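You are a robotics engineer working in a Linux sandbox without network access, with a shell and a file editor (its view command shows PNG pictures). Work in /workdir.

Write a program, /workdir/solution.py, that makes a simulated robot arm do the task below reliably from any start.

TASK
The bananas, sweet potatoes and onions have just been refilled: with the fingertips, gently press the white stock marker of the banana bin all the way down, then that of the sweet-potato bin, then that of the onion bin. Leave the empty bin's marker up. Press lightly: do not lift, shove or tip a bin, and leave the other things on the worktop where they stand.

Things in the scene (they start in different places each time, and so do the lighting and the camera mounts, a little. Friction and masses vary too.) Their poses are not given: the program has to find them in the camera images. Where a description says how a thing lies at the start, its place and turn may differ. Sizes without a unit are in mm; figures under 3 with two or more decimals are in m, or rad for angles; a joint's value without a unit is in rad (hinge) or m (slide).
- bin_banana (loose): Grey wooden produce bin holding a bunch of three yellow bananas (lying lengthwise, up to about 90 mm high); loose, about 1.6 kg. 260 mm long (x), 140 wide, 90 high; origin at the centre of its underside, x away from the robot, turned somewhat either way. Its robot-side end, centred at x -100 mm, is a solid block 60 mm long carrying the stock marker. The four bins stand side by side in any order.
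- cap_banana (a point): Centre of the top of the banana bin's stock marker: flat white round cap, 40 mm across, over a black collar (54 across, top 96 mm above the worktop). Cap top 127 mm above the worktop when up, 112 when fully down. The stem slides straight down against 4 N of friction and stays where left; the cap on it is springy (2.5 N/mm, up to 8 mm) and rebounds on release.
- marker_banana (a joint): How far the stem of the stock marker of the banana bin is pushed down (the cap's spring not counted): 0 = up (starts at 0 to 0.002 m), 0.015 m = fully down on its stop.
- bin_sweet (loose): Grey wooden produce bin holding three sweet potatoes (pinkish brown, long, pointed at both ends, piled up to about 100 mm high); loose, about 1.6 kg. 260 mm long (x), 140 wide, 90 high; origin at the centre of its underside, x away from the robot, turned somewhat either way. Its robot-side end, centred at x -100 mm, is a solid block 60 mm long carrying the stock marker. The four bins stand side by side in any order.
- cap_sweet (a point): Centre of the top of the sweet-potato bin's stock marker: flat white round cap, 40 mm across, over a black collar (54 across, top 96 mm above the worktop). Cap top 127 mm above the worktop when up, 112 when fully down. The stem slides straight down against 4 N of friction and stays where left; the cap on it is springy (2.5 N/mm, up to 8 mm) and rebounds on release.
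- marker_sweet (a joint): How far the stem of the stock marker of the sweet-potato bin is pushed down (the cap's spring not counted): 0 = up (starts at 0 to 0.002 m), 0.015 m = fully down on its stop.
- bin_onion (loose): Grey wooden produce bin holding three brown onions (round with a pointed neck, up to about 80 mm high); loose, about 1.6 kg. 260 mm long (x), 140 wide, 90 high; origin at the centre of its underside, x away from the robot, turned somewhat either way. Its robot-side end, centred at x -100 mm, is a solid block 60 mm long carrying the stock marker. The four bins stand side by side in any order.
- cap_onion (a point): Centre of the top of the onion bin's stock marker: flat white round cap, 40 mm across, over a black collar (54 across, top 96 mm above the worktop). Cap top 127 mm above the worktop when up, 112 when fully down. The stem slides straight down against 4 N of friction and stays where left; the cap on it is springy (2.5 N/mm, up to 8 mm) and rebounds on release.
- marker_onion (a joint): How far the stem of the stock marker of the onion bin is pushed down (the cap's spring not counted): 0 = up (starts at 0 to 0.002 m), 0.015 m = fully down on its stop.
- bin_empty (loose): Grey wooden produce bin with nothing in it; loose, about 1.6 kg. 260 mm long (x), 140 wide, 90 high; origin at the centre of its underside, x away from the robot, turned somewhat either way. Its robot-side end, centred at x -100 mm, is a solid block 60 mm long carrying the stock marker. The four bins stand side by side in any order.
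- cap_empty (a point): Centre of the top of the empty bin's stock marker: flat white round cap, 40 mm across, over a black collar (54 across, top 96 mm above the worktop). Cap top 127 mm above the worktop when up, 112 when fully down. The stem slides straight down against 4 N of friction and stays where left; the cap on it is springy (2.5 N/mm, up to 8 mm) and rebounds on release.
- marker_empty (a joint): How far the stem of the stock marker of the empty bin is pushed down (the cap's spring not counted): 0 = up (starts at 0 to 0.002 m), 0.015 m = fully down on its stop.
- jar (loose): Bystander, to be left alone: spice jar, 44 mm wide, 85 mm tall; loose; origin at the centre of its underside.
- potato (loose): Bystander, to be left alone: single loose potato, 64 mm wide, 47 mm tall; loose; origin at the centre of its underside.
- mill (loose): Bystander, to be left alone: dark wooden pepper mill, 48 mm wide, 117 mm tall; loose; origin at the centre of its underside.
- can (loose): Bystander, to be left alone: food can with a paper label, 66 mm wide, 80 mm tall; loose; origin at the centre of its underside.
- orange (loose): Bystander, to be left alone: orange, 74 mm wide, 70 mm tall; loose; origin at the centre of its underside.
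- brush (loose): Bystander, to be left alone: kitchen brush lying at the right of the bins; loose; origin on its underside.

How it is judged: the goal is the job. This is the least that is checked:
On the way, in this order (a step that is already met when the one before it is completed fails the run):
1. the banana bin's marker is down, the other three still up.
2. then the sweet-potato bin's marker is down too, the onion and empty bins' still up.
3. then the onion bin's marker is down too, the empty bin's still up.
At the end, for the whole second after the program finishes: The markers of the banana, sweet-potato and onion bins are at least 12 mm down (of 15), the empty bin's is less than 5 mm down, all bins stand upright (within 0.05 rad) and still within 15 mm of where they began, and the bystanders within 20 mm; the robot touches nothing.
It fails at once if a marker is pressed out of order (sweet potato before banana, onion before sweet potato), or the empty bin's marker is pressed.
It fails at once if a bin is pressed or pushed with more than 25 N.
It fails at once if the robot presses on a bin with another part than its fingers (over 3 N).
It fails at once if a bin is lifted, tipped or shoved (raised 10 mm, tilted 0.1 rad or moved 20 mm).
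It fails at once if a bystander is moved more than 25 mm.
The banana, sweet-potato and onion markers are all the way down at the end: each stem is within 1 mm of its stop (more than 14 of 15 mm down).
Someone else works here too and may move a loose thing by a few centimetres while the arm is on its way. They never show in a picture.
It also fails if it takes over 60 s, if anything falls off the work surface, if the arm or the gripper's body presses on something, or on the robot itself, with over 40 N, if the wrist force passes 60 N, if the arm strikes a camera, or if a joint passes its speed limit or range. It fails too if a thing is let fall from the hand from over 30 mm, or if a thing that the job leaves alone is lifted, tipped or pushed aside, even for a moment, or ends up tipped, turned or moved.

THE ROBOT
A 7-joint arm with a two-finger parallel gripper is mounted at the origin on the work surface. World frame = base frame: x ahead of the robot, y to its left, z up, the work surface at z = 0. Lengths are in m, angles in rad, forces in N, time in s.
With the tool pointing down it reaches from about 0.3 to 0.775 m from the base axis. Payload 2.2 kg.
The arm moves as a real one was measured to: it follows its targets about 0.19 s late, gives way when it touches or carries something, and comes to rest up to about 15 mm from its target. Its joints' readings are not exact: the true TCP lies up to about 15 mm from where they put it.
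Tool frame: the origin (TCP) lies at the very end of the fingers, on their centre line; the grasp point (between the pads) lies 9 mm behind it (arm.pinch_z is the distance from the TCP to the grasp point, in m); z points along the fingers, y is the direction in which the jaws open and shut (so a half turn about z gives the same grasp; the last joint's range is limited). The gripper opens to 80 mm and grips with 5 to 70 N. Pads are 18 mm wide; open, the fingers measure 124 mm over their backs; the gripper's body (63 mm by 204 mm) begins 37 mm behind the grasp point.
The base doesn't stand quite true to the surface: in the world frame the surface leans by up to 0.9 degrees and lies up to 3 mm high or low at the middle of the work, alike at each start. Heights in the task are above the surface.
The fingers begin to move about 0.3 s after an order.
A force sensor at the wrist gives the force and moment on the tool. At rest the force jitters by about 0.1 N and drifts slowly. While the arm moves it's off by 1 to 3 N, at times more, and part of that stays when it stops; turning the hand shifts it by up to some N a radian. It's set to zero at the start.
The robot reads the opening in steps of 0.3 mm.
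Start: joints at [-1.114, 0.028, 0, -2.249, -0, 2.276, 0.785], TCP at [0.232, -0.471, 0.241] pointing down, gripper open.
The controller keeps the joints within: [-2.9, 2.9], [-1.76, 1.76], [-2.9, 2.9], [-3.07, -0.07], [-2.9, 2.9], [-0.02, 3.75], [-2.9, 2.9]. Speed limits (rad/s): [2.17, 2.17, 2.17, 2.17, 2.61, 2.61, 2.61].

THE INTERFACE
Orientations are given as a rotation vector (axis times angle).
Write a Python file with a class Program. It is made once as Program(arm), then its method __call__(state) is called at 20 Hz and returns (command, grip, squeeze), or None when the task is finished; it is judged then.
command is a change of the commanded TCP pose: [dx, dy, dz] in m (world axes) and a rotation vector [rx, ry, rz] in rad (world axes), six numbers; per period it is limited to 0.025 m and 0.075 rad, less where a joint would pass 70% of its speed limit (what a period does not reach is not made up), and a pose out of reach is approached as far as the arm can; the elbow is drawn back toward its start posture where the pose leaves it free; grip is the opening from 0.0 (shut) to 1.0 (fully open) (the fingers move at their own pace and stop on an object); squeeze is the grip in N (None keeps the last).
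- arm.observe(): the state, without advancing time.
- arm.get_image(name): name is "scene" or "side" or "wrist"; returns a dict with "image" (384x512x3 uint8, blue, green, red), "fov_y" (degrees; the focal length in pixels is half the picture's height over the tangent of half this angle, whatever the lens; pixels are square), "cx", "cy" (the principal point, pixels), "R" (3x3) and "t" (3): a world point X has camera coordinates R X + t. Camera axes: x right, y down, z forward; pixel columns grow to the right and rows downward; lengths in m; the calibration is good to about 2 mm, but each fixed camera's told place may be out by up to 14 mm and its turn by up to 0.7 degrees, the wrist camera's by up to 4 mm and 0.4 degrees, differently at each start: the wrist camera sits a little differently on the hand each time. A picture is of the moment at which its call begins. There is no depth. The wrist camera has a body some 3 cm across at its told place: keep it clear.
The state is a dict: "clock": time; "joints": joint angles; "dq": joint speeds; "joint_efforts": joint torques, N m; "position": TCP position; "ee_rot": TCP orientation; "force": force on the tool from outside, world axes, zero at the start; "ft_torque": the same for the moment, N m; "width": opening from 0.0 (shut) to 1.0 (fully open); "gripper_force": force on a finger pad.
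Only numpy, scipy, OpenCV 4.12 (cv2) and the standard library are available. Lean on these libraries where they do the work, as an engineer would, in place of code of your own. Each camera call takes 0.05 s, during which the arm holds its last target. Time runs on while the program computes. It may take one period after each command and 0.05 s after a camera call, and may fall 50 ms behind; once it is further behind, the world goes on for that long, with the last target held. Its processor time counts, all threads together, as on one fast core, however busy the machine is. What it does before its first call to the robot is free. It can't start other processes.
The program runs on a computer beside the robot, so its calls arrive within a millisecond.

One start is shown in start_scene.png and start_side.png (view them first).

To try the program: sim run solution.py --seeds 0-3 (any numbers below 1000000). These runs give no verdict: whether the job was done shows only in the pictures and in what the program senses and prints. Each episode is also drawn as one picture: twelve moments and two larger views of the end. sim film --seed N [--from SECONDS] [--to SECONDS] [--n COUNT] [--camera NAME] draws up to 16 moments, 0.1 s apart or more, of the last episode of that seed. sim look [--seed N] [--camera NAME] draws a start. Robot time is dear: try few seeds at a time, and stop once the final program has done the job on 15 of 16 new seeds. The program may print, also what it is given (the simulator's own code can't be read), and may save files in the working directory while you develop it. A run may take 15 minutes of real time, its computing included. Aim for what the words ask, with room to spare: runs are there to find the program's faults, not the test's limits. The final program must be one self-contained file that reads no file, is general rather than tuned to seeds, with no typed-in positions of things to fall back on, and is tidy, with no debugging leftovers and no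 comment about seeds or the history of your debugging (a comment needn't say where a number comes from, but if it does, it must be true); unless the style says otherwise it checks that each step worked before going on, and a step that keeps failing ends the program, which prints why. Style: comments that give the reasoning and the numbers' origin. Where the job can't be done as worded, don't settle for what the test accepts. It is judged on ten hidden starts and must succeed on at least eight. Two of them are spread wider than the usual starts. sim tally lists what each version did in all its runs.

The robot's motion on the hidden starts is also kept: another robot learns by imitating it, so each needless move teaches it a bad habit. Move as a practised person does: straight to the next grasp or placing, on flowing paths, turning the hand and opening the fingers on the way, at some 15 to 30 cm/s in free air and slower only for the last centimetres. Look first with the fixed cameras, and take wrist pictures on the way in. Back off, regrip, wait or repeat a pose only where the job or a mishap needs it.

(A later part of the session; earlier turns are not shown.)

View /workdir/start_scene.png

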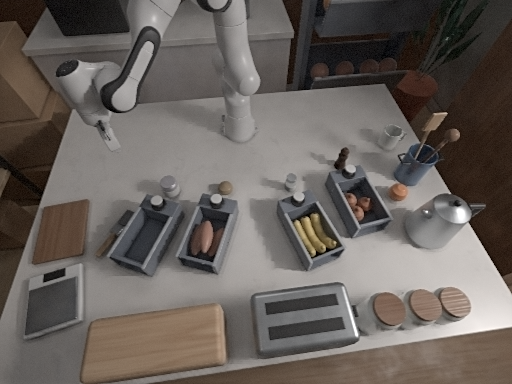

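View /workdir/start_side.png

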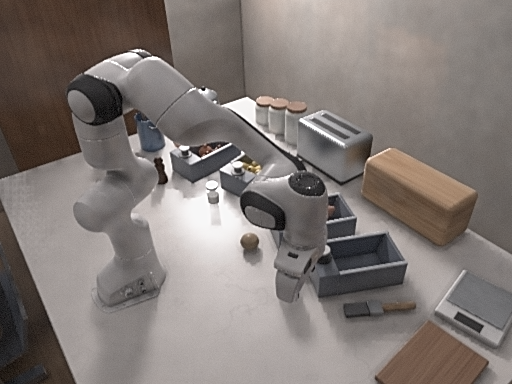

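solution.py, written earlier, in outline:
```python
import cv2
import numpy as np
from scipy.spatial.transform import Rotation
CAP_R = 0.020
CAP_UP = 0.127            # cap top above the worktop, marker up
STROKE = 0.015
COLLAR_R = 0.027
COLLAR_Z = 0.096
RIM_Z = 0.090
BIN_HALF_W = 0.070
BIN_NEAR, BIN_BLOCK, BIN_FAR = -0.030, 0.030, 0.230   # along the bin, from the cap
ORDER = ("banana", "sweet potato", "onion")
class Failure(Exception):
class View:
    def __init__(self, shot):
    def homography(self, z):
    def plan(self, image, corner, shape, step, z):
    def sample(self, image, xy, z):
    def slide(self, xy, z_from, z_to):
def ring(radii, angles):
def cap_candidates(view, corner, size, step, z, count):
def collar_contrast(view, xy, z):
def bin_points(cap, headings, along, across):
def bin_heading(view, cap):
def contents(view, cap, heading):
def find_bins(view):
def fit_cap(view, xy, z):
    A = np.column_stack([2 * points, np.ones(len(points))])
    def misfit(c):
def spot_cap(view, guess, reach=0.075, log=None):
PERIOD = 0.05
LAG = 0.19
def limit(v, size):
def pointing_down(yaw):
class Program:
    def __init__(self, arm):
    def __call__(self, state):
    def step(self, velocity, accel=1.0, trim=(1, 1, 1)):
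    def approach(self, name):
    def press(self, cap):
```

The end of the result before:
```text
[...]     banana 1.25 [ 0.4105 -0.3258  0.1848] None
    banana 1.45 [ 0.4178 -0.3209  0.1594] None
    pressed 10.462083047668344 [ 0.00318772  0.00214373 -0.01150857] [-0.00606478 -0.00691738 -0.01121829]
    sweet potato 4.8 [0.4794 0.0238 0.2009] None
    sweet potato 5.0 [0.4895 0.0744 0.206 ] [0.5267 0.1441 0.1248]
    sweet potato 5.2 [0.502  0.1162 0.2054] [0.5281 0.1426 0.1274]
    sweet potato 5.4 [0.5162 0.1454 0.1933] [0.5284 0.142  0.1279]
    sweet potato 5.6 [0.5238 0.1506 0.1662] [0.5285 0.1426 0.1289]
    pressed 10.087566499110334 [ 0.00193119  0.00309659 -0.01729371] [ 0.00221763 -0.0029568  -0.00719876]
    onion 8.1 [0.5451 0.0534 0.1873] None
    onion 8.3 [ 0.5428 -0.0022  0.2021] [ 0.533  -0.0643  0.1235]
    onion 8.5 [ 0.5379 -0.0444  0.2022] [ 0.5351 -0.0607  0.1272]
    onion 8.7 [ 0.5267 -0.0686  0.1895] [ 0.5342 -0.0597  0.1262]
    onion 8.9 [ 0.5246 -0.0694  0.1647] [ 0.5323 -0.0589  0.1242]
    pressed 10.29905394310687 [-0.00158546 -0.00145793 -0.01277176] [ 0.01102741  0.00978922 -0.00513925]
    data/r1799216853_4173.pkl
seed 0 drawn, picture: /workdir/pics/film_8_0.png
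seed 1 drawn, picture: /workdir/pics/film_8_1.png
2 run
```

```bash
cd /workdir; cat > pl.py <<'E'
import pickle,sys,numpy as np,cv2
try:
    import matplotlib; matplotlib.use('Agg'); import matplotlib.pyplot as plt
except Exception as e: print(e); plt=None
fs=sys.argv[1:]
if plt:
  fig,ax=plt.subplots(4,len(fs),figsize=(10*len(fs),13),squeeze=False)
  for j,f in enumerate(fs):
    L=pickle.load(open(f,'rb'));S=L['st'];g=lambda k:np.array([s[k] for s in S])
    t=g('clock');p=g('position')
    ax[0,j].plot(t,p[:,2],t,g('ref')[:,2],t,g('sent')[:,2]);ax[0,j].grid()
    ax[1,j].plot(t,g('force'));ax[1,j].grid()
    ax[2,j].plot(t[1:],np.linalg.norm(np.diff(p,axis=0),axis=1)/np.diff(t),t,g('cpu'));ax[2,j].grid()
    ax[3,j].plot(t,g('sent')-g('ref'));ax[3,j].grid()
  plt.tight_layout();plt.savefig('pics/p.png',dpi=90)
E
python3 pl.py data/r*.pkl
cat > wv.py <<'E'
import pickle,sys,numpy as np,cv2
ims=[]
for f in sys.argv[1:]:
    ims+=[im['image'] for n,st,im in pickle.load(open(f,'rb'))['im'] if n=='wrist']
while len(ims)%4: ims.append(ims[0]*0)
cv2.imwrite('pics/w.png',np.vstack([np.hstack(ims[i:i+4]) for i in range(0,len(ims),4)]))
E
python3 wv.py data/r1799216856_4172.pkl
```

View /workdir/pics/w.png

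View /workdir/pics/film_8_0.png

```text
No module named 'matplotlib'
```

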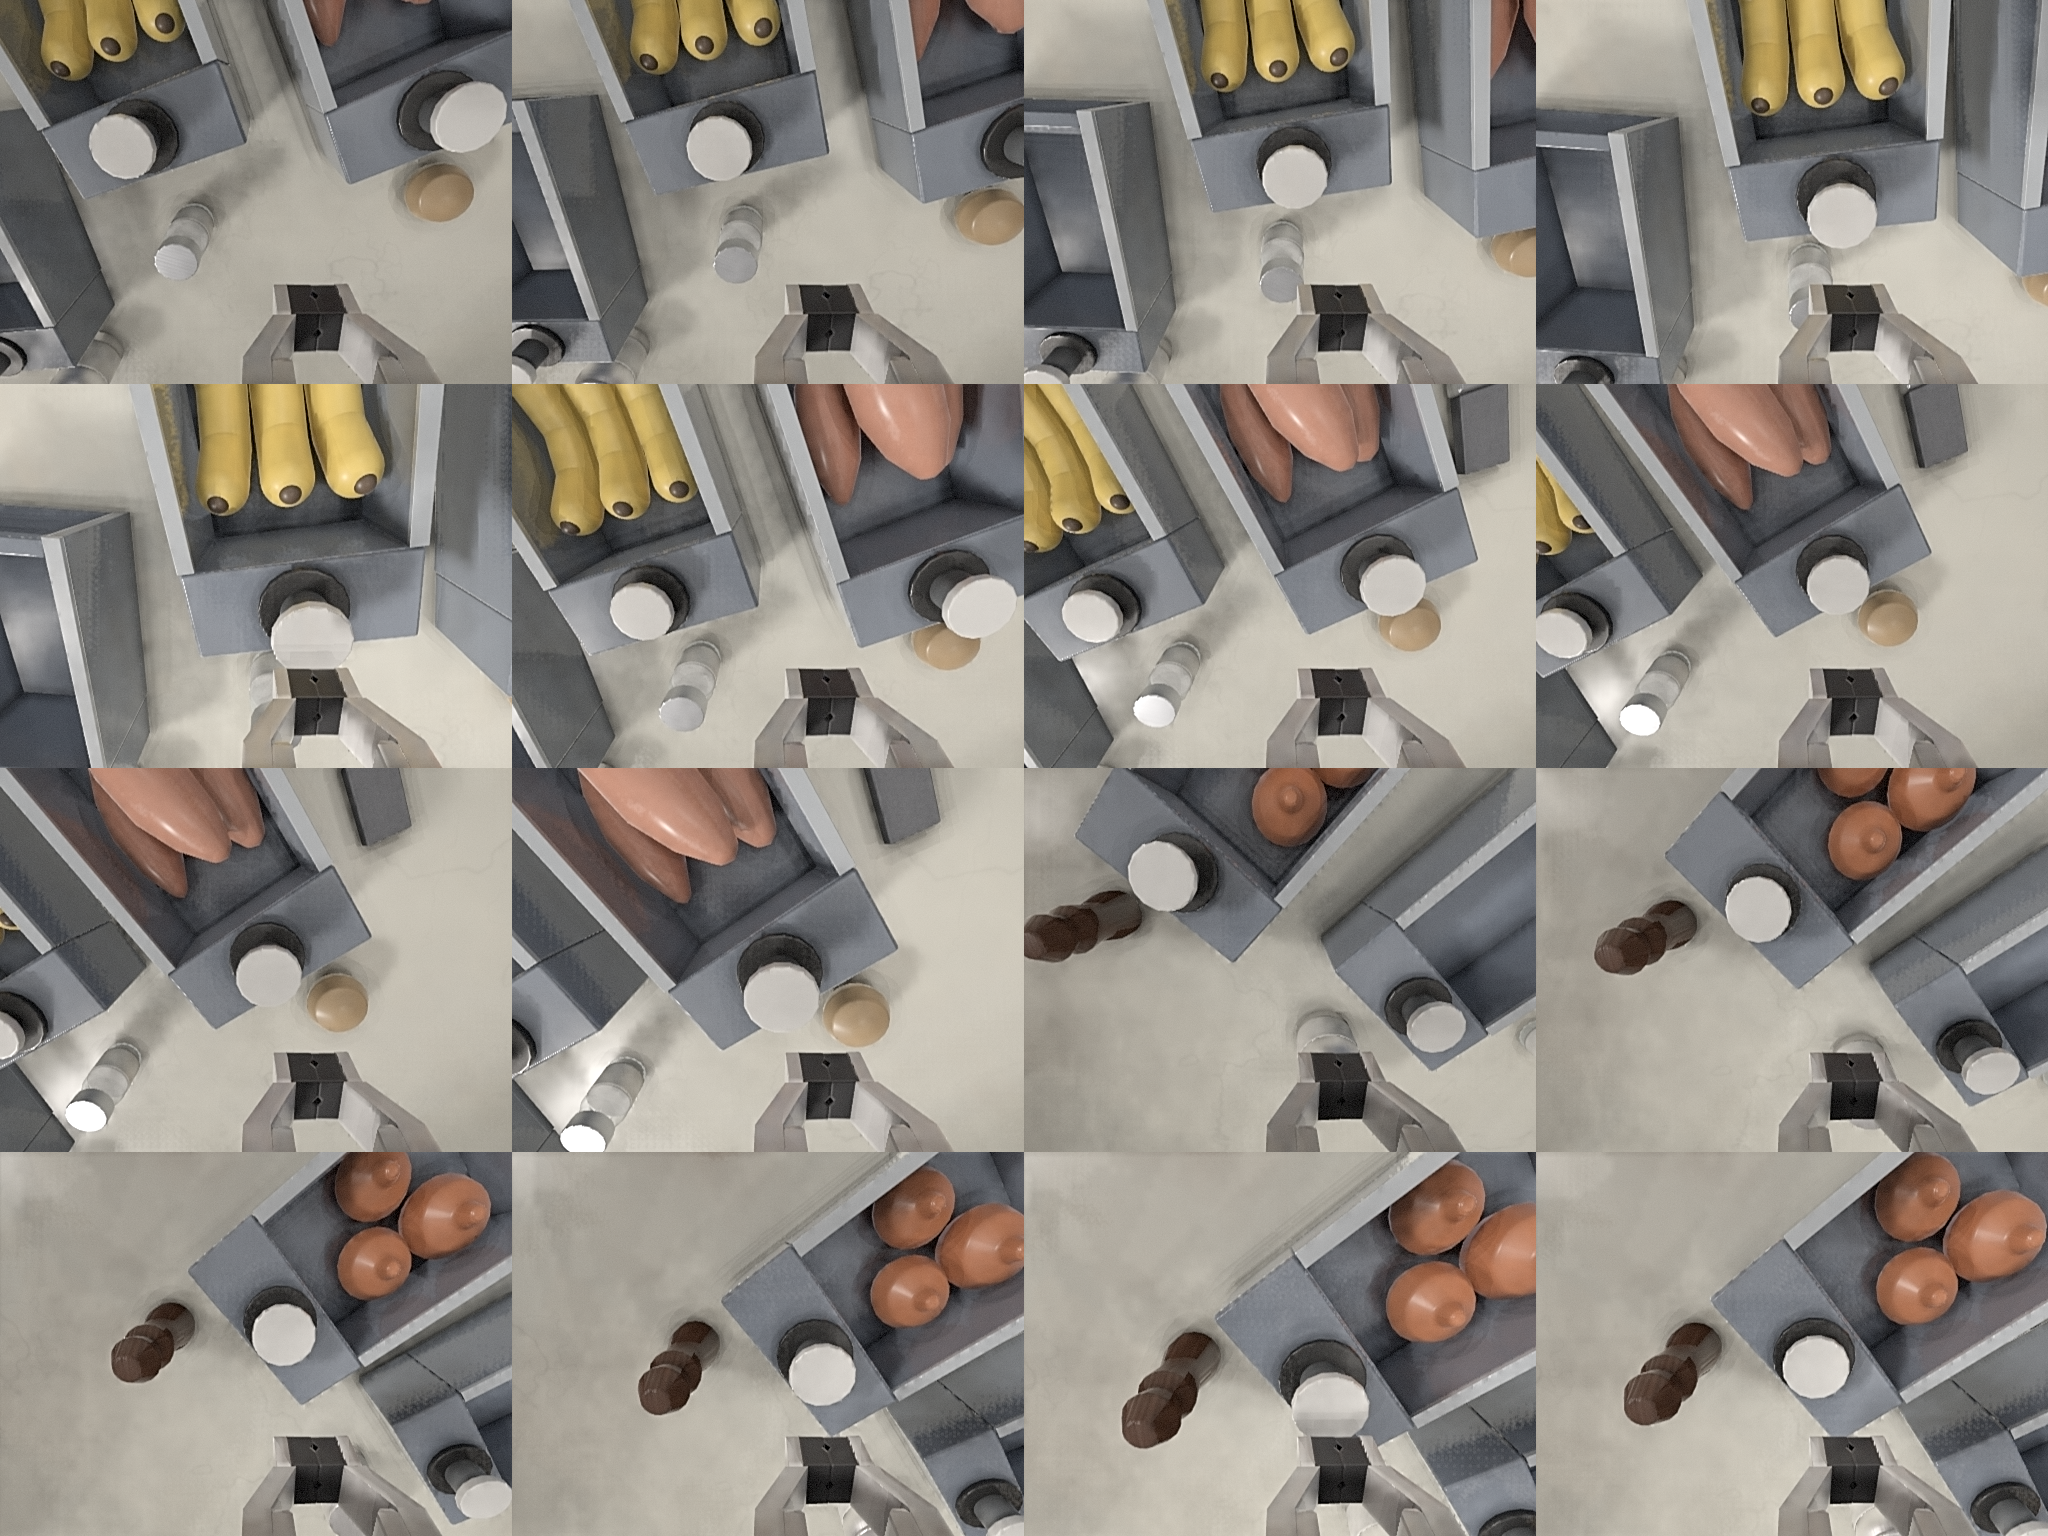

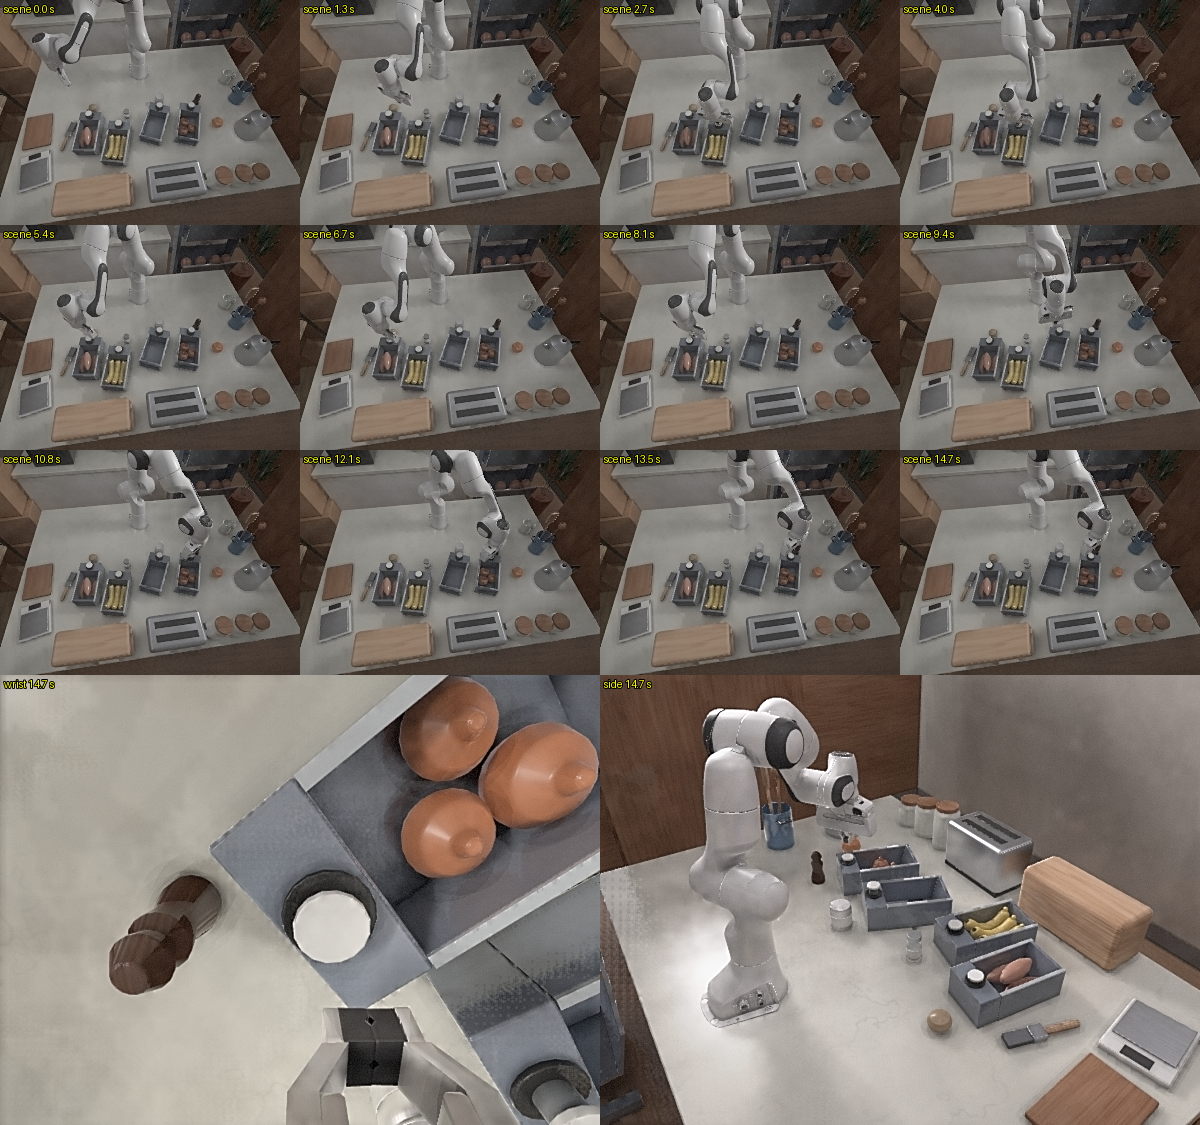

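```bash
cd /workdir; cat > tr.py <<'E'
import pickle,sys,numpy as np
from scipy.spatial.transform import Rotation as Ro
np.set_printoptions(precision=1,suppress=True,linewidth=200,floatmode='fixed')
S=pickle.load(open(sys.argv[1],'rb'))['st'];a,b=map(float,sys.argv[2:4])
for s in S:
    if a<=s['clock']<=b: print('%.2f'%s['clock'],s['position']*1e3,s['ref']*1e3,s['sent']*1e3,s['force'],'%.3f'%s['cpu'],Ro.from_rotvec(s['ee_rot']).as_matrix()[:2,2]*57.3,'%.2f'%s['width'])
E
python3 tr.py data/r1799216856_4172.pkl 0 8.2
cat > t4.py <<'E'
from solution import *
import pickle,sys,time
np.set_printoptions(precision=4,suppress=True,linewidth=200)
G={'data/r1799216856_4172.pkl':[(.509,-.182,.127),(.413,-.364,.127),(.449,.298,.127)],'data/r1799216853_4173.pkl':[(.412,-.327,.125),(.528,.142,.127),(.534,-.06,.127)]}
for f,g in G.items():
    g=np.array(g)
    for n,st,im in pickle.load(open(f,'rb'))['im'][1:]:
        c=g[np.argmin(np.linalg.norm(g-st['position'],axis=1))];log=[];t=time.time();r=spot_cap(View(im),c,log=log)
        print(round(st['clock'],2),round(time.time()-t,3),[(a,round(float(b),2),round(float(c),2)) for a,b,c in log])
E
python3 t4.py
```

```text
0.00 [ 231.7 -471.5  242.0] [ 233.4 -469.7  241.6] [ 233.4 -469.7  241.6] [0.0 0.0 0.0] 0.126 [ 0.0 -0.1] 1.00
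0.10 [ 231.7 -471.5  242.0] [ 236.7 -466.0  240.9] [ 236.7 -466.0  240.9] [ 0.0 -0.1  0.1] 0.001 [ 0.0 -0.1] 1.00
0.15 [ 231.7 -471.5  242.0] [ 241.7 -460.5  239.8] [ 241.7 -460.5  239.8] [-0.0  0.0 -0.1] 0.001 [ 0.0 -0.1] 1.00
0.20 [ 231.9 -471.4  242.0] [ 248.3 -453.1  238.3] [ 248.3 -453.1  238.3] [-0.8 -0.1 -0.2] 0.001 [ 0.0 -0.1] 1.00
0.25 [ 232.9 -470.9  241.9] [ 256.5 -443.9  236.5] [ 256.6 -443.7  236.4] [-0.8 -0.7  0.1] 0.001 [ 0.0 -0.1] 1.00
0.30 [ 235.1 -469.5  241.6] [ 265.6 -433.9  234.5] [ 265.9 -433.3  234.3] [-1.4 -0.9  0.6] 0.001 [ 0.0 -0.0] 1.00
0.35 [ 239.0 -466.5  240.7] [ 274.6 -423.9  232.5] [ 275.4 -422.5  232.2] [-1.3 -0.1  0.9] 0.001 [-0.0  0.1] 1.00
0.40 [ 244.7 -461.6  239.0] [ 283.6 -413.8  230.5] [ 284.8 -411.5  230.1] [-1.8 -1.1  0.9] 0.001 [-0.1  0.3] 0.97
0.45 [ 252.2 -454.7  236.7] [ 292.7 -403.8  228.5] [ 294.3 -400.6  228.1] [-0.8 -1.0  0.7] 0.001 [-0.3  0.6] 0.92
0.50 [ 261.3 -446.1  234.1] [ 301.7 -393.8  226.5] [ 303.7 -389.7  226.1] [-0.8 -0.8  0.3] 0.001 [-0.4  0.8] 0.86
0.55 [ 271.6 -436.2  231.4] [ 310.7 -383.7  224.5] [ 313.1 -378.7  224.1] [-0.6 -0.4 -1.1] 0.001 [-0.5  0.9] 0.80
0.60 [ 282.5 -425.4  228.8] [ 319.7 -373.7  222.5] [ 322.3 -367.7  222.2] [-0.8 -0.6 -0.1] 0.001 [-0.6  1.0] 0.74
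0.65 [ 293.3 -414.0  226.4] [ 328.8 -363.6  220.5] [ 331.4 -356.6  220.4] [-0.4  0.8  0.0] 0.001 [-0.6  1.0] 0.68
0.70 [ 303.8 -402.3  224.1] [ 337.8 -353.6  218.5] [ 340.4 -345.6  218.5] [-0.8 -0.1 -0.2] 0.001 [-0.7  1.0] 0.62
0.75 [ 313.9 -390.5  222.0] [ 346.8 -343.6  216.5] [ 349.3 -334.7  216.7] [-1.2 -0.5  0.5] 0.001 [-0.8  1.0] 0.56
0.80 [ 323.6 -378.7  220.2] [ 355.9 -333.5  214.5] [ 358.1 -324.0  214.9] [-0.6  0.4 -0.5] 0.001 [-0.8  0.9] 0.50
0.85 [ 332.8 -367.1  218.5] [ 364.9 -323.5  212.5] [ 367.0 -313.4  213.1] [ 0.0 -0.7  0.1] 0.001 [-0.9  0.9] 0.43
0.90 [ 341.6 -355.7  216.9] [ 373.9 -313.5  210.5] [ 375.8 -302.9  211.2] [-0.7 -0.3 -0.3] 0.001 [-0.9  0.8] 0.37
0.95 [ 350.2 -344.5  215.3] [ 383.0 -303.4  208.5] [ 384.7 -292.6  209.3] [-0.8 -0.6 -0.5] 0.001 [-0.9  0.7] 0.31
1.00 [ 358.7 -333.4  213.8] [ 392.0 -293.4  206.5] [ 393.6 -282.4  207.4] [-0.3  0.3 -0.7] 0.001 [-0.9  0.7] 0.25
1.05 [ 367.0 -322.5  212.2] [ 401.0 -283.4  205.2] [ 402.6 -272.2  206.0] [-0.6  0.1  0.0] 0.001 [-1.0  0.6] 0.19
1.10 [ 375.3 -311.6  210.9] [ 410.0 -273.3  204.2] [ 411.7 -262.2  205.0] [-0.5  0.1 -0.4] 0.001 [-0.9  0.6] 0.12
1.15 [ 383.3 -300.8  209.8] [ 419.1 -263.3  203.6] [ 420.8 -252.2  204.1] [-0.1  0.0 -0.3] 0.001 [-0.9  0.5] 0.06
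1.20 [ 391.2 -289.9  209.0] [ 428.1 -253.2  203.1] [ 430.1 -242.3  203.4] [ 0.1  0.8 -0.7] 0.003 [-0.9  0.4] 0.02
1.25 [ 399.2 -279.1  208.6] [ 437.1 -243.2  202.8] [ 439.5 -232.5  202.7] [-1.1  0.0 -0.2] 0.001 [-0.8  0.3] 0.01
1.30 [ 407.1 -268.3  208.3] [ 446.2 -233.2  202.5] [ 449.0 -222.8  202.1] [-1.4 -0.3 -0.1] 0.001 [-0.8  0.3] 0.01
1.35 [ 414.7 -257.4  207.8] [ 455.2 -223.1  202.4] [ 458.7 -213.1  201.5] [-1.0  0.4 -0.9] 0.001 [-0.7  0.2] 0.01
1.40 [ 422.3 -246.5  207.1] [ 472.4 -208.3  198.7] [ 477.4 -199.3  197.0] [-0.9  1.2 -0.6] 0.029 [-0.6  0.2] 0.01
1.50 [ 438.0 -225.2  206.1] [ 480.3 -201.5  196.6] [ 486.1 -193.0  194.5] [-0.1  1.6 -0.2] 0.002 [-0.4  0.3] 0.01
1.55 [ 445.3 -216.0  205.7] [ 487.3 -195.5  193.9] [ 493.9 -187.4  191.6] [-1.3  0.9  0.0] 0.001 [-0.4  0.3] 0.01
1.60 [ 453.0 -208.0  205.3] [ 500.1 -186.9  187.7] [ 508.5 -179.6  184.7] [-1.4  0.8  0.2] 0.025 [-0.3  0.3] 0.01
1.70 [ 470.0 -193.3  203.3] [ 504.8 -183.8  183.2] [ 513.9 -176.9  179.7] [-0.4  0.6  0.2] 0.002 [-0.2  0.2] 0.01
1.75 [ 477.6 -187.3  201.5] [ 507.5 -181.9  177.8] [ 517.4 -175.5  173.8] [-0.7  1.1 -0.2] 0.001 [-0.1  0.2] 0.01
1.80 [ 484.9 -182.5  199.0] [ 509.0 -181.9  165.8] [ 520.1 -176.5  160.7] [-1.3  0.5  0.2] 0.018 [-0.1  0.2] 0.01
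1.90 [ 498.9 -175.0  191.7] [ 509.2 -181.9  159.8] [ 520.8 -177.1  154.0] [0.1 0.3 0.3] 0.001 [-0.1  0.2] 0.01
1.95 [ 504.1 -172.3  186.8] [ 509.4 -181.9  153.8] [ 521.2 -177.8  147.3] [0.4 0.8 0.2] 0.001 [-0.1  0.3] 0.01
2.00 [ 508.3 -171.0  181.2] [ 509.0 -182.1  142.4] [ 520.9 -179.4  134.5] [-0.3  0.4  0.7] 0.026 [-0.1  0.3] 0.01
2.10 [ 513.1 -171.5  166.9] [ 508.9 -182.1  139.2] [ 520.5 -180.2  130.7] [-0.7  0.1  0.1] 0.001 [-0.1  0.4] 0.01
2.15 [ 513.9 -172.6  159.6] [ 508.9 -182.2  137.4] [ 520.1 -181.0  128.3] [-1.1  0.6 -0.6] 0.001 [-0.2  0.5] 0.01
2.20 [ 514.4 -174.1  152.4] [ 508.9 -182.2  134.9] [ 519.1 -182.5  125.8] [-1.4 -0.2  0.1] 0.021 [-0.2  0.6] 0.01
2.30 [ 514.0 -177.1  138.8] [ 508.8 -182.2  133.6] [ 518.6 -183.0  124.6] [-1.2  0.3 -0.5] 0.001 [-0.3  0.7] 0.01
2.35 [ 513.6 -178.3  133.6] [ 508.8 -182.2  132.4] [ 518.1 -183.4  123.3] [-1.0 -0.4 -1.1] 0.000 [-0.4  0.8] 0.01
2.40 [ 513.4 -179.2  129.8] [ 508.8 -182.2  131.1] [ 517.6 -183.7  122.1] [-1.1 -0.1 -1.1] 0.001 [-0.5  0.9] 0.01
2.45 [ 513.4 -179.6  127.3] [ 508.8 -182.2  129.9] [ 517.1 -183.9  120.8] [-2.3  2.9  3.0] 0.002 [-0.6  0.9] 0.01
2.50 [ 513.4 -179.5  126.4] [ 508.8 -182.2  128.6] [ 516.7 -184.2  119.6] [-2.4  1.3  3.1] 0.001 [-0.6  0.9] 0.01
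2.55 [ 513.4 -179.5  126.3] [ 508.8 -182.2  127.4] [ 516.2 -184.5  118.3] [-3.0  1.5  3.4] 0.002 [-0.7  0.9] 0.01
2.60 [ 513.3 -179.5  126.2] [ 508.8 -182.2  126.1] [ 515.8 -184.8  117.1] [-2.5  2.1  3.5] 0.001 [-0.7  0.8] 0.01
2.65 [ 513.4 -179.5  126.0] [ 508.8 -182.2  124.9] [ 515.3 -185.0  115.8] [-2.4  2.1  3.4] 0.001 [-0.7  0.7] 0.01
2.70 [ 513.4 -179.6  125.9] [ 508.8 -182.2  123.6] [ 514.9 -185.3  114.6] [-2.5  2.7  3.3] 0.002 [-0.7  0.7] 0.01
2.75 [ 513.4 -179.6  125.7] [ 508.8 -182.2  122.4] [ 514.4 -185.6  113.3] [-2.9  2.8  3.5] 0.001 [-0.8  0.6] 0.01
2.80 [ 513.4 -179.6  125.4] [ 508.8 -182.2  121.1] [ 513.9 -185.8  112.1] [-2.5  3.0  3.5] 0.001 [-0.8  0.5] 0.01
2.85 [ 513.4 -179.6  124.9] [ 508.8 -182.2  119.9] [ 513.5 -186.1  110.8] [-2.9  3.0  3.8] 0.001 [-0.8  0.5] 0.01
2.90 [ 513.3 -179.6  124.1] [ 508.8 -182.2  118.6] [ 513.0 -186.3  109.6] [-2.5  3.2  3.9] 0.001 [-0.8  0.5] 0.01
2.95 [ 513.3 -179.6  123.2] [ 508.8 -182.2  117.4] [ 512.6 -186.6  108.3] [-2.3  3.5  4.0] 0.001 [-0.8  0.4] 0.01
3.00 [ 513.4 -179.7  122.1] [ 508.8 -182.2  116.1] [ 512.1 -186.9  107.1] [-2.3  3.2  4.0] 0.001 [-0.8  0.4] 0.01
3.05 [ 513.4 -179.8  120.9] [ 508.8 -182.2  114.9] [ 511.7 -187.1  105.8] [-1.8  3.6  3.9] 0.001 [-0.8  0.4] 0.01
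3.10 [ 513.4 -179.9  119.6] [ 508.8 -182.2  113.6] [ 511.2 -187.3  104.6] [-1.4  4.2  3.9] 0.001 [-0.7  0.3] 0.01
3.15 [ 513.4 -180.0  118.3] [ 508.8 -182.2  112.4] [ 510.7 -187.6  103.3] [-1.4  3.7  3.4] 0.001 [-0.7  0.3] 0.01
3.20 [ 513.4 -180.1  117.0] [ 508.8 -182.2  111.1] [ 510.3 -187.8  102.1] [-1.5  3.6  3.8] 0.001 [-0.7  0.3] 0.01
3.25 [ 513.5 -180.2  115.8] [ 508.8 -182.2  109.9] [ 509.8 -188.0  100.8] [-1.0  3.7  4.1] 0.001 [-0.6  0.2] 0.01
3.30 [ 513.5 -180.4  114.6] [ 508.8 -182.2  108.6] [ 509.3 -188.2   99.6] [-1.0  3.8  3.8] 0.001 [-0.6  0.2] 0.01
3.35 [ 513.5 -180.6  113.4] [ 508.8 -182.2  107.4] [ 508.9 -188.3   98.3] [-1.2  4.6  5.4] 0.001 [-0.5  0.2] 0.01
3.40 [ 513.5 -180.6  112.5] [ 508.8 -182.2  106.5] [ 508.4 -188.5   97.4] [-2.0  4.4  7.0] 0.001 [-0.5  0.1] 0.01
3.45 [ 513.5 -180.6  112.2] [ 508.8 -182.2  105.8] [ 507.9 -188.6   96.7] [-2.2  5.1  7.9] 0.001 [-0.5  0.1] 0.01
3.50 [ 513.5 -180.6  112.1] [ 508.8 -182.2  105.1] [ 507.5 -188.8   96.1] [-2.1  5.4  8.2] 0.001 [-0.5  0.0] 0.01
3.55 [ 513.4 -180.6  111.9] [ 508.8 -182.2  104.5] [ 507.0 -189.0   95.5] [-2.1  5.2  8.6] 0.001 [-0.4 -0.0] 0.01
3.60 [ 513.4 -180.6  111.7] [ 508.8 -182.2  104.0] [ 506.5 -189.1   94.9] [-2.4  5.7  8.8] 0.001 [-0.4 -0.1] 0.01
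3.65 [ 513.4 -180.5  111.5] [ 508.8 -182.2  103.6] [ 506.1 -189.3   94.5] [-2.2  5.8  9.4] 0.001 [-0.4 -0.1] 0.01
3.70 [ 513.4 -180.5  111.3] [ 508.8 -182.2  105.7] [ 505.6 -189.5   96.6] [-2.1  5.9  9.8] 0.001 [-0.3 -0.2] 0.01
3.75 [ 513.4 -180.5  111.2] [ 508.8 -182.2  110.2] [ 505.1 -189.6  101.2] [-2.0  6.1 10.0] 0.002 [-0.3 -0.2] 0.01
3.80 [ 513.4 -180.5  111.0] [ 508.8 -182.2  117.3] [ 504.7 -189.8  108.2] [-2.1  6.0 10.4] 0.001 [-0.3 -0.3] 0.01
3.85 [ 513.4 -180.5  111.0] [ 508.8 -182.2  124.8] [ 504.2 -190.0  115.7] [-2.1  6.0 10.5] 0.000 [-0.3 -0.3] 0.01
3.90 [ 513.6 -180.6  111.3] [ 508.4 -183.1  132.8] [ 503.3 -191.0  123.3] [-3.1  6.0  9.3] 0.001 [-0.2 -0.3] 0.01
3.95 [ 513.6 -180.7  112.3] [ 506.8 -186.0  140.8] [ 501.3 -194.1  131.2] [-3.1  6.3  7.2] 0.001 [-0.1 -0.3] 0.01
4.00 [ 513.7 -181.0  113.9] [ 504.2 -191.1  148.8] [ 498.2 -199.3  139.7] [-2.3  5.2  3.6] 0.001 [ 0.0 -0.3] 0.01
4.05 [ 513.7 -182.5  116.1] [ 500.5 -198.4  156.8] [ 494.0 -206.5  148.6] [-0.6  1.3 -0.4] 0.001 [ 0.2 -0.3] 0.01
4.10 [ 513.0 -186.1  118.7] [ 495.6 -207.7  164.8] [ 488.9 -215.8  157.5] [-0.4  0.3 -0.6] 0.001 [ 0.3 -0.5] 0.01
4.15 [ 511.2 -191.1  122.2] [ 489.7 -219.2  172.8] [ 482.7 -227.1  166.5] [-0.6  0.3 -1.1] 0.001 [ 0.3 -0.6] 0.01
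4.20 [ 508.7 -197.1  127.0] [ 483.5 -231.2  180.8] [ 476.3 -238.9  175.4] [-0.2  0.2 -0.5] 0.001 [ 0.2 -0.6] 0.01
4.25 [ 505.3 -204.3  133.3] [ 477.3 -243.2  187.1] [ 469.9 -250.7  182.7] [-0.3  0.3 -0.5] 0.001 [ 0.1 -0.7] 0.01
4.30 [ 501.1 -213.0  141.0] [ 471.1 -255.2  191.4] [ 463.4 -262.6  188.0] [-0.1  0.6 -0.5] 0.001 [ 0.0 -0.8] 0.01
4.35 [ 496.0 -223.2  149.8] [ 464.9 -267.2  194.5] [ 456.9 -274.5  192.0] [-0.2  0.0 -1.2] 0.001 [-0.0 -0.8] 0.01
4.40 [ 489.9 -234.8  159.1] [ 458.7 -279.2  196.7] [ 450.4 -286.5  195.1] [-1.2  0.8 -0.0] 0.001 [-0.1 -0.9] 0.01
4.45 [ 483.0 -247.1  168.3] [ 452.5 -291.2  198.2] [ 443.9 -298.4  197.6] [-0.1  0.7 -0.3] 0.001 [-0.0 -1.0] 0.01
4.50 [ 475.6 -259.9  176.7] [ 446.3 -303.2  199.2] [ 437.4 -310.3  199.5] [-0.5 -0.1  0.1] 0.001 [ 0.0 -1.1] 0.01
4.55 [ 467.9 -272.6  183.8] [ 436.6 -323.8  202.0] [ 426.9 -330.4  204.2] [0.0 0.7 0.1] 0.027 [ 0.1 -1.2] 0.01
4.65 [ 452.1 -296.8  193.6] [ 431.9 -333.6  201.9] [ 422.2 -339.9  204.5] [-0.8 -1.1  0.5] 0.001 [ 0.2 -1.4] 0.01
4.70 [ 445.0 -307.1  196.4] [ 428.0 -341.9  200.2] [ 418.3 -348.0  203.2] [-1.4 -0.9  0.7] 0.002 [ 0.2 -1.4] 0.01
4.75 [ 438.5 -316.6  198.2] [ 421.1 -356.3  194.4] [ 411.8 -362.2  197.9] [-1.2 -0.6  0.7] 0.012 [ 0.2 -1.4] 0.01
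4.85 [ 426.3 -335.6  201.0] [ 418.6 -361.7  190.0] [ 409.8 -367.6  193.6] [-1.0 -1.7 -0.3] 0.001 [ 0.1 -1.5] 0.01
4.90 [ 421.1 -343.5  202.0] [ 417.0 -365.0  184.7] [ 408.8 -370.8  188.0] [-0.6 -0.7  0.4] 0.001 [ 0.1 -1.5] 0.01
4.95 [ 416.5 -350.4  202.3] [ 415.1 -365.0  172.7] [ 408.4 -370.9  174.9] [-0.5 -0.1  0.5] 0.023 [ 0.2 -1.5] 0.01
5.05 [ 408.3 -361.8  199.5] [ 414.7 -365.0  166.7] [ 408.7 -370.9  168.2] [-1.2 -1.0  0.3] 0.002 [ 0.0 -1.3] 0.01
5.10 [ 405.3 -365.5  196.6] [ 414.4 -365.0  160.7] [ 409.0 -370.9  161.4] [-1.7 -0.9  0.1] 0.001 [-0.2 -1.1] 0.01
5.15 [ 403.3 -367.4  192.4] [ 413.4 -364.0  148.7] [ 409.3 -369.6  147.9] [-2.2 -1.1  0.2] 0.016 [-0.4 -0.9] 0.01
5.25 [ 402.7 -368.5  180.5] [ 413.2 -363.8  144.6] [ 409.7 -369.2  143.0] [-0.6 -1.1  0.2] 0.002 [-0.7 -0.6] 0.01
5.30 [ 403.1 -368.4  173.9] [ 413.1 -363.6  141.5] [ 410.2 -368.9  139.1] [-0.2  0.0 -0.4] 0.001 [-0.8 -0.5] 0.01
5.35 [ 403.7 -368.6  167.1] [ 412.9 -363.4  136.7] [ 411.2 -368.2  132.8] [-0.5  0.1  0.9] 0.016 [-0.8 -0.4] 0.01
5.45 [ 405.2 -368.4  153.2] [ 412.9 -363.4  135.4] [ 411.8 -367.8  131.5] [-0.7 -0.1 -0.3] 0.000 [-0.9 -0.4] 0.01
5.50 [ 405.5 -368.0  147.1] [ 412.8 -363.4  134.2] [ 412.4 -367.4  130.3] [-1.0 -0.3 -0.8] 0.002 [-1.0 -0.3] 0.01
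5.55 [ 406.0 -367.6  141.9] [ 412.8 -363.4  132.9] [ 413.1 -367.0  129.0] [-0.5  0.2  0.2] 0.001 [-1.1 -0.2] 0.01
5.60 [ 406.4 -367.2  137.6] [ 412.8 -363.3  131.7] [ 413.8 -366.6  127.8] [-0.9 -0.0 -0.5] 0.001 [-1.1 -0.2] 0.01
5.65 [ 406.8 -366.6  134.3] [ 412.8 -363.3  130.4] [ 414.4 -366.2  126.5] [-1.0  0.1 -0.3] 0.001 [-1.2 -0.2] 0.01
5.70 [ 407.3 -366.1  131.9] [ 412.8 -363.3  129.2] [ 414.9 -366.0  125.3] [-0.7 -0.1 -0.4] 0.001 [-1.2 -0.1] 0.01
5.75 [ 407.7 -365.7  130.4] [ 412.8 -363.3  127.9] [ 415.4 -365.7  124.0] [-2.1 -0.9  2.0] 0.002 [-1.2 -0.1] 0.01
5.80 [ 407.7 -365.7  129.9] [ 412.8 -363.3  126.7] [ 415.9 -365.5  122.8] [-2.8 -0.1  3.0] 0.001 [-1.2 -0.1] 0.01
5.85 [ 407.7 -365.8  130.0] [ 412.8 -363.3  125.4] [ 416.4 -365.2  121.5] [-3.3  0.4  3.3] 0.001 [-1.2 -0.1] 0.01
5.90 [ 407.7 -365.8  130.0] [ 412.8 -363.3  124.2] [ 416.9 -365.0  120.3] [-3.6  0.4  3.6] 0.001 [-1.2 -0.1] 0.01
5.95 [ 407.8 -365.7  130.0] [ 412.8 -363.3  122.9] [ 417.4 -364.7  119.0] [-3.6  0.1  3.4] 0.002 [-1.2 -0.1] 0.01
6.00 [ 407.7 -365.7  129.9] [ 412.8 -363.3  121.7] [ 417.9 -364.5  117.8] [-3.4 -0.0  3.7] 0.001 [-1.2 -0.1] 0.01
6.05 [ 407.8 -365.7  129.7] [ 412.8 -363.3  120.4] [ 418.4 -364.2  116.5] [-4.0 -0.2  3.8] 0.001 [-1.2 -0.1] 0.01
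6.10 [ 407.8 -365.7  129.3] [ 412.8 -363.3  119.2] [ 418.9 -364.0  115.3] [-4.0  0.1  3.8] 0.001 [-1.2 -0.1] 0.01
6.15 [ 407.9 -365.7  128.7] [ 412.8 -363.3  117.9] [ 419.4 -363.8  114.0] [-4.0 -0.4  3.8] 0.001 [-1.2 -0.1] 0.01
6.20 [ 408.1 -365.6  127.8] [ 412.8 -363.3  116.7] [ 419.9 -363.5  112.8] [-4.1 -0.6  4.0] 0.001 [-1.2 -0.1] 0.01
6.25 [ 408.3 -365.6  126.8] [ 412.8 -363.3  115.4] [ 420.3 -363.3  111.5] [-4.4 -0.9  3.8] 0.001 [-1.1 -0.2] 0.01
6.30 [ 408.5 -365.5  125.6] [ 412.8 -363.3  114.2] [ 420.7 -363.1  110.3] [-4.5 -1.1  3.9] 0.001 [-1.1 -0.2] 0.01
6.35 [ 408.8 -365.5  124.3] [ 412.8 -363.3  112.9] [ 421.1 -362.9  109.0] [-4.3 -1.0  4.2] 0.001 [-1.1 -0.2] 0.01
6.40 [ 409.0 -365.4  123.0] [ 412.8 -363.3  111.7] [ 421.5 -362.6  107.8] [-4.3 -1.3  3.8] 0.001 [-1.1 -0.2] 0.01
6.45 [ 409.2 -365.3  121.7] [ 412.8 -363.3  110.4] [ 421.8 -362.4  106.5] [-4.3 -1.2  3.9] 0.001 [-1.1 -0.2] 0.01
6.50 [ 409.5 -365.2  120.4] [ 412.8 -363.3  109.2] [ 422.2 -362.3  105.3] [-4.5 -1.3  3.9] 0.001 [-1.1 -0.2] 0.01
6.55 [ 409.7 -365.1  119.1] [ 412.8 -363.3  107.9] [ 422.5 -362.1  104.0] [-4.6 -1.7  3.9] 0.002 [-1.1 -0.2] 0.01
6.60 [ 410.0 -365.0  117.9] [ 412.8 -363.3  106.7] [ 422.7 -361.9  102.8] [-4.4 -1.7  4.0] 0.001 [-1.0 -0.2] 0.01
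6.65 [ 410.4 -364.9  116.6] [ 412.8 -363.3  105.4] [ 423.0 -361.7  101.5] [-4.2 -1.6  3.8] 0.001 [-1.0 -0.2] 0.01
6.70 [ 410.7 -364.8  115.4] [ 412.8 -363.3  104.2] [ 423.2 -361.6  100.3] [-4.0 -1.4  4.0] 0.001 [-1.0 -0.2] 0.01
6.75 [ 410.8 -364.7  114.3] [ 412.8 -363.3  103.1] [ 423.4 -361.5   99.2] [-5.3 -0.9  6.4] 0.001 [-1.1 -0.2] 0.01
6.80 [ 410.8 -364.7  113.6] [ 412.8 -363.3  102.3] [ 423.6 -361.3   98.4] [-6.2 -0.5  7.7] 0.002 [-1.1 -0.2] 0.01
6.85 [ 410.8 -364.7  113.5] [ 412.8 -363.3  101.6] [ 423.8 -361.2   97.6] [-6.4 -0.4  8.2] 0.001 [-1.1 -0.2] 0.01
6.90 [ 410.9 -364.7  113.5] [ 412.8 -363.3  100.8] [ 424.0 -361.0   96.9] [-6.7 -0.7  8.2] 0.001 [-1.1 -0.2] 0.01
6.95 [ 411.0 -364.6  113.6] [ 412.8 -363.3  100.1] [ 424.1 -360.9   96.2] [-6.5 -0.5  8.2] 0.002 [-1.1 -0.2] 0.01
7.00 [ 411.2 -364.6  113.5] [ 412.8 -363.3   99.4] [ 424.3 -360.8   95.5] [-6.4 -0.4  8.1] 0.002 [-1.0 -0.3] 0.01
7.05 [ 411.4 -364.5  113.4] [ 412.8 -363.3   98.7] [ 424.4 -360.7   94.8] [-6.3 -0.9  8.5] 0.002 [-1.0 -0.3] 0.01
7.10 [ 411.7 -364.5  113.2] [ 412.8 -363.3   98.1] [ 424.5 -360.6   94.2] [-6.5 -0.4  8.8] 0.001 [-1.0 -0.3] 0.01
7.15 [ 411.9 -364.4  113.0] [ 412.8 -363.3   97.6] [ 424.5 -360.5   93.7] [-6.6 -0.5  9.3] 0.001 [-0.9 -0.3] 0.01
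7.20 [ 412.1 -364.3  112.8] [ 412.8 -363.3   97.2] [ 424.6 -360.4   93.3] [-6.6 -0.3  9.6] 0.001 [-0.9 -0.3] 0.01
7.25 [ 412.3 -364.3  112.7] [ 412.8 -363.3   96.8] [ 424.6 -360.4   92.8] [-6.7 -0.5  9.7] 0.001 [-0.9 -0.3] 0.01
7.30 [ 412.4 -364.3  112.6] [ 412.8 -363.3   98.8] [ 424.6 -360.3   94.9] [-6.6 -0.4 10.0] 0.001 [-0.9 -0.4] 0.01
7.35 [ 412.6 -364.2  112.5] [ 412.8 -363.3  103.4] [ 424.6 -360.3   99.5] [-6.5 -0.3 10.4] 0.001 [-0.9 -0.4] 0.01
7.40 [ 412.7 -364.2  112.5] [ 412.8 -363.3  110.5] [ 424.7 -360.2  106.6] [-6.6 -0.7 10.3] 0.001 [-0.8 -0.4] 0.01
7.45 [ 412.8 -364.2  112.6] [ 412.8 -363.3  118.0] [ 424.6 -360.1  114.1] [-6.8 -0.0 10.2] 0.001 [-0.8 -0.4] 0.01
7.50 [ 413.2 -364.3  112.8] [ 412.8 -363.3  125.5] [ 424.6 -360.1  121.6] [-7.0  0.3  9.6] 0.002 [-0.8 -0.4] 0.01
7.55 [ 413.9 -364.4  113.4] [ 412.8 -362.0  133.5] [ 424.5 -358.6  128.7] [-6.5  0.8  8.1] 0.001 [-0.7 -0.4] 0.01
7.60 [ 415.0 -364.5  114.6] [ 412.9 -358.3  141.5] [ 424.4 -354.8  136.5] [-5.8  0.4  5.0] 0.002 [-0.6 -0.5] 0.01
7.65 [ 416.4 -364.6  116.4] [ 413.1 -352.2  149.5] [ 424.3 -348.6  144.8] [-2.9 -0.6  1.1] 0.001 [-0.4 -0.6] 0.01
7.70 [ 418.7 -364.1  118.6] [ 413.4 -343.7  157.5] [ 424.0 -340.0  153.6] [-0.9 -0.3 -0.7] 0.001 [-0.2 -0.8] 0.01
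7.75 [ 421.4 -362.6  121.4] [ 413.7 -332.8  165.5] [ 423.8 -329.0  162.4] [-0.9 -0.4 -0.7] 0.001 [-0.0 -0.8] 0.01
7.80 [ 423.9 -359.9  125.2] [ 414.1 -319.5  173.5] [ 423.7 -315.6  171.3] [-0.7  0.1 -1.0] 0.001 [ 0.1 -0.7] 0.01
7.85 [ 426.4 -356.1  130.5] [ 414.6 -306.0  181.5] [ 423.6 -301.9  180.1] [-0.4 -0.7 -0.9] 0.001 [ 0.1 -0.5] 0.01
7.90 [ 429.1 -351.0  137.4] [ 415.0 -292.5  187.4] [ 423.4 -288.0  186.8] [-0.6 -0.5 -0.4] 0.001 [ 0.1 -0.4] 0.01
7.95 [ 431.8 -343.9  145.4] [ 415.4 -279.0  191.5] [ 423.3 -274.1  191.6] [-1.0 -1.2 -0.2] 0.001 [ 0.2 -0.2] 0.01
8.00 [ 434.4 -334.4  154.1] [ 415.8 -265.5  194.4] [ 423.1 -260.1  195.1] [-1.1 -1.5 -0.3] 0.001 [ 0.2 -0.1] 0.01
8.05 [ 436.7 -322.7  163.2] [ 416.2 -252.0  196.4] [ 422.9 -246.1  197.7] [-0.7 -0.6 -0.6] 0.001 [0.3 0.0] 0.01
8.10 [ 438.7 -309.3  171.9] [ 416.7 -238.5  197.8] [ 422.7 -232.0  199.6] [-0.2 -0.6  0.9] 0.002 [0.3 0.1] 0.01
8.15 [ 440.2 -294.7  179.7] [ 417.1 -225.0  198.8] [ 422.3 -217.9  200.9] [-1.3 -1.1  0.6] 0.001 [0.4 0.1] 0.01
8.20 [ 441.0 -279.3  186.2] [ 417.5 -211.6  199.5] [ 422.0 -203.9  201.9] [-1.2  0.2  1.1] 0.001 [0.5 0.1] 0.01
1.4 0.013 [(array([ 0.5089, -0.1768,  0.1224]), 0.73, 1.19)]
1.6 0.006 []
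1.8 0.007 [(array([ 0.51  , -0.182 ,  0.1278]), 0.79, 1.1)]
2.0 0.007 [(array([ 0.5087, -0.1823,  0.1265]), 0.81, 1.06)]
2.2 0.003 []
4.55 0.005 []
4.75 0.003 []
4.95 0.01 [(array([ 0.4138, -0.3651,  0.1282]), 0.75, 0.97), (array([ 0.4874, -0.3881,  0.2735]), 0.33, -2.31)]
5.15 0.008 [(array([ 0.413 , -0.3634,  0.1266]), 0.75, 1.15)]
5.35 0.003 []
9.9 0.01 [(array([0.456 , 0.4055, 0.0714]), 0.31, 0.29), (array([0.461 , 0.2693, 0.2416]), 0.25, -0.57)]
10.1 0.008 [(array([0.4481, 0.2993, 0.1285]), 0.94, 1.01)]
10.3 0.009 [(array([0.4494, 0.2991, 0.1293]), 0.77, 1.14), (array([0.5202, 0.2626, 0.098 ]), 0.33, 0.12)]
10.5 0.007 [(array([0.4489, 0.2969, 0.1274]), 0.9, 1.15)]
10.7 0.007 [(array([0.4481, 0.2975, 0.1283]), 0.42, 0.87)]
13.4 0.007 [(array([0.4487, 0.2987, 0.1153]), 0.94, 1.04)]
0.85 0.008 [(array([ 0.413 , -0.3249,  0.122 ]), 0.88, 0.98)]
1.05 0.009 [(array([ 0.4123, -0.327 ,  0.1243]), 0.75, 0.81)]
1.25 0.004 []
1.45 0.003 []
4.8 0.009 [(array([0.548 , 0.0614, 0.2907]), 0.33, -2.66)]
5.0 0.005 []
5.2 0.007 [(array([0.5282, 0.1427, 0.1275]), 0.85, 0.79)]
5.4 0.007 [(array([0.5282, 0.1418, 0.1276]), 0.73, 0.8)]
5.6 0.007 [(array([0.5285, 0.1425, 0.1289]), 0.69, 0.82)]
8.1 0.011 [(array([0.48  , 0.2586, 0.0585]), 0.38, -0.0), (array([0.5254, 0.1429, 0.1102]), 0.85, 0.66)]
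8.3 0.007 [(array([ 0.5332, -0.0641,  0.1238]), 0.65, 0.82)]
8.5 0.007 [(array([ 0.5318, -0.062 ,  0.1222]), 0.75, 0.81)]
8.7 0.008 [(array([ 0.5346, -0.0598,  0.1267]), 0.79, 0.78)]
8.9 0.009 [(array([ 0.5343, -0.0589,  0.1266]), 0.71, 0.78)]
12.0 0.009 [(array([ 0.5342, -0.0595,  0.11  ]), 0.79, 0.81)]
```

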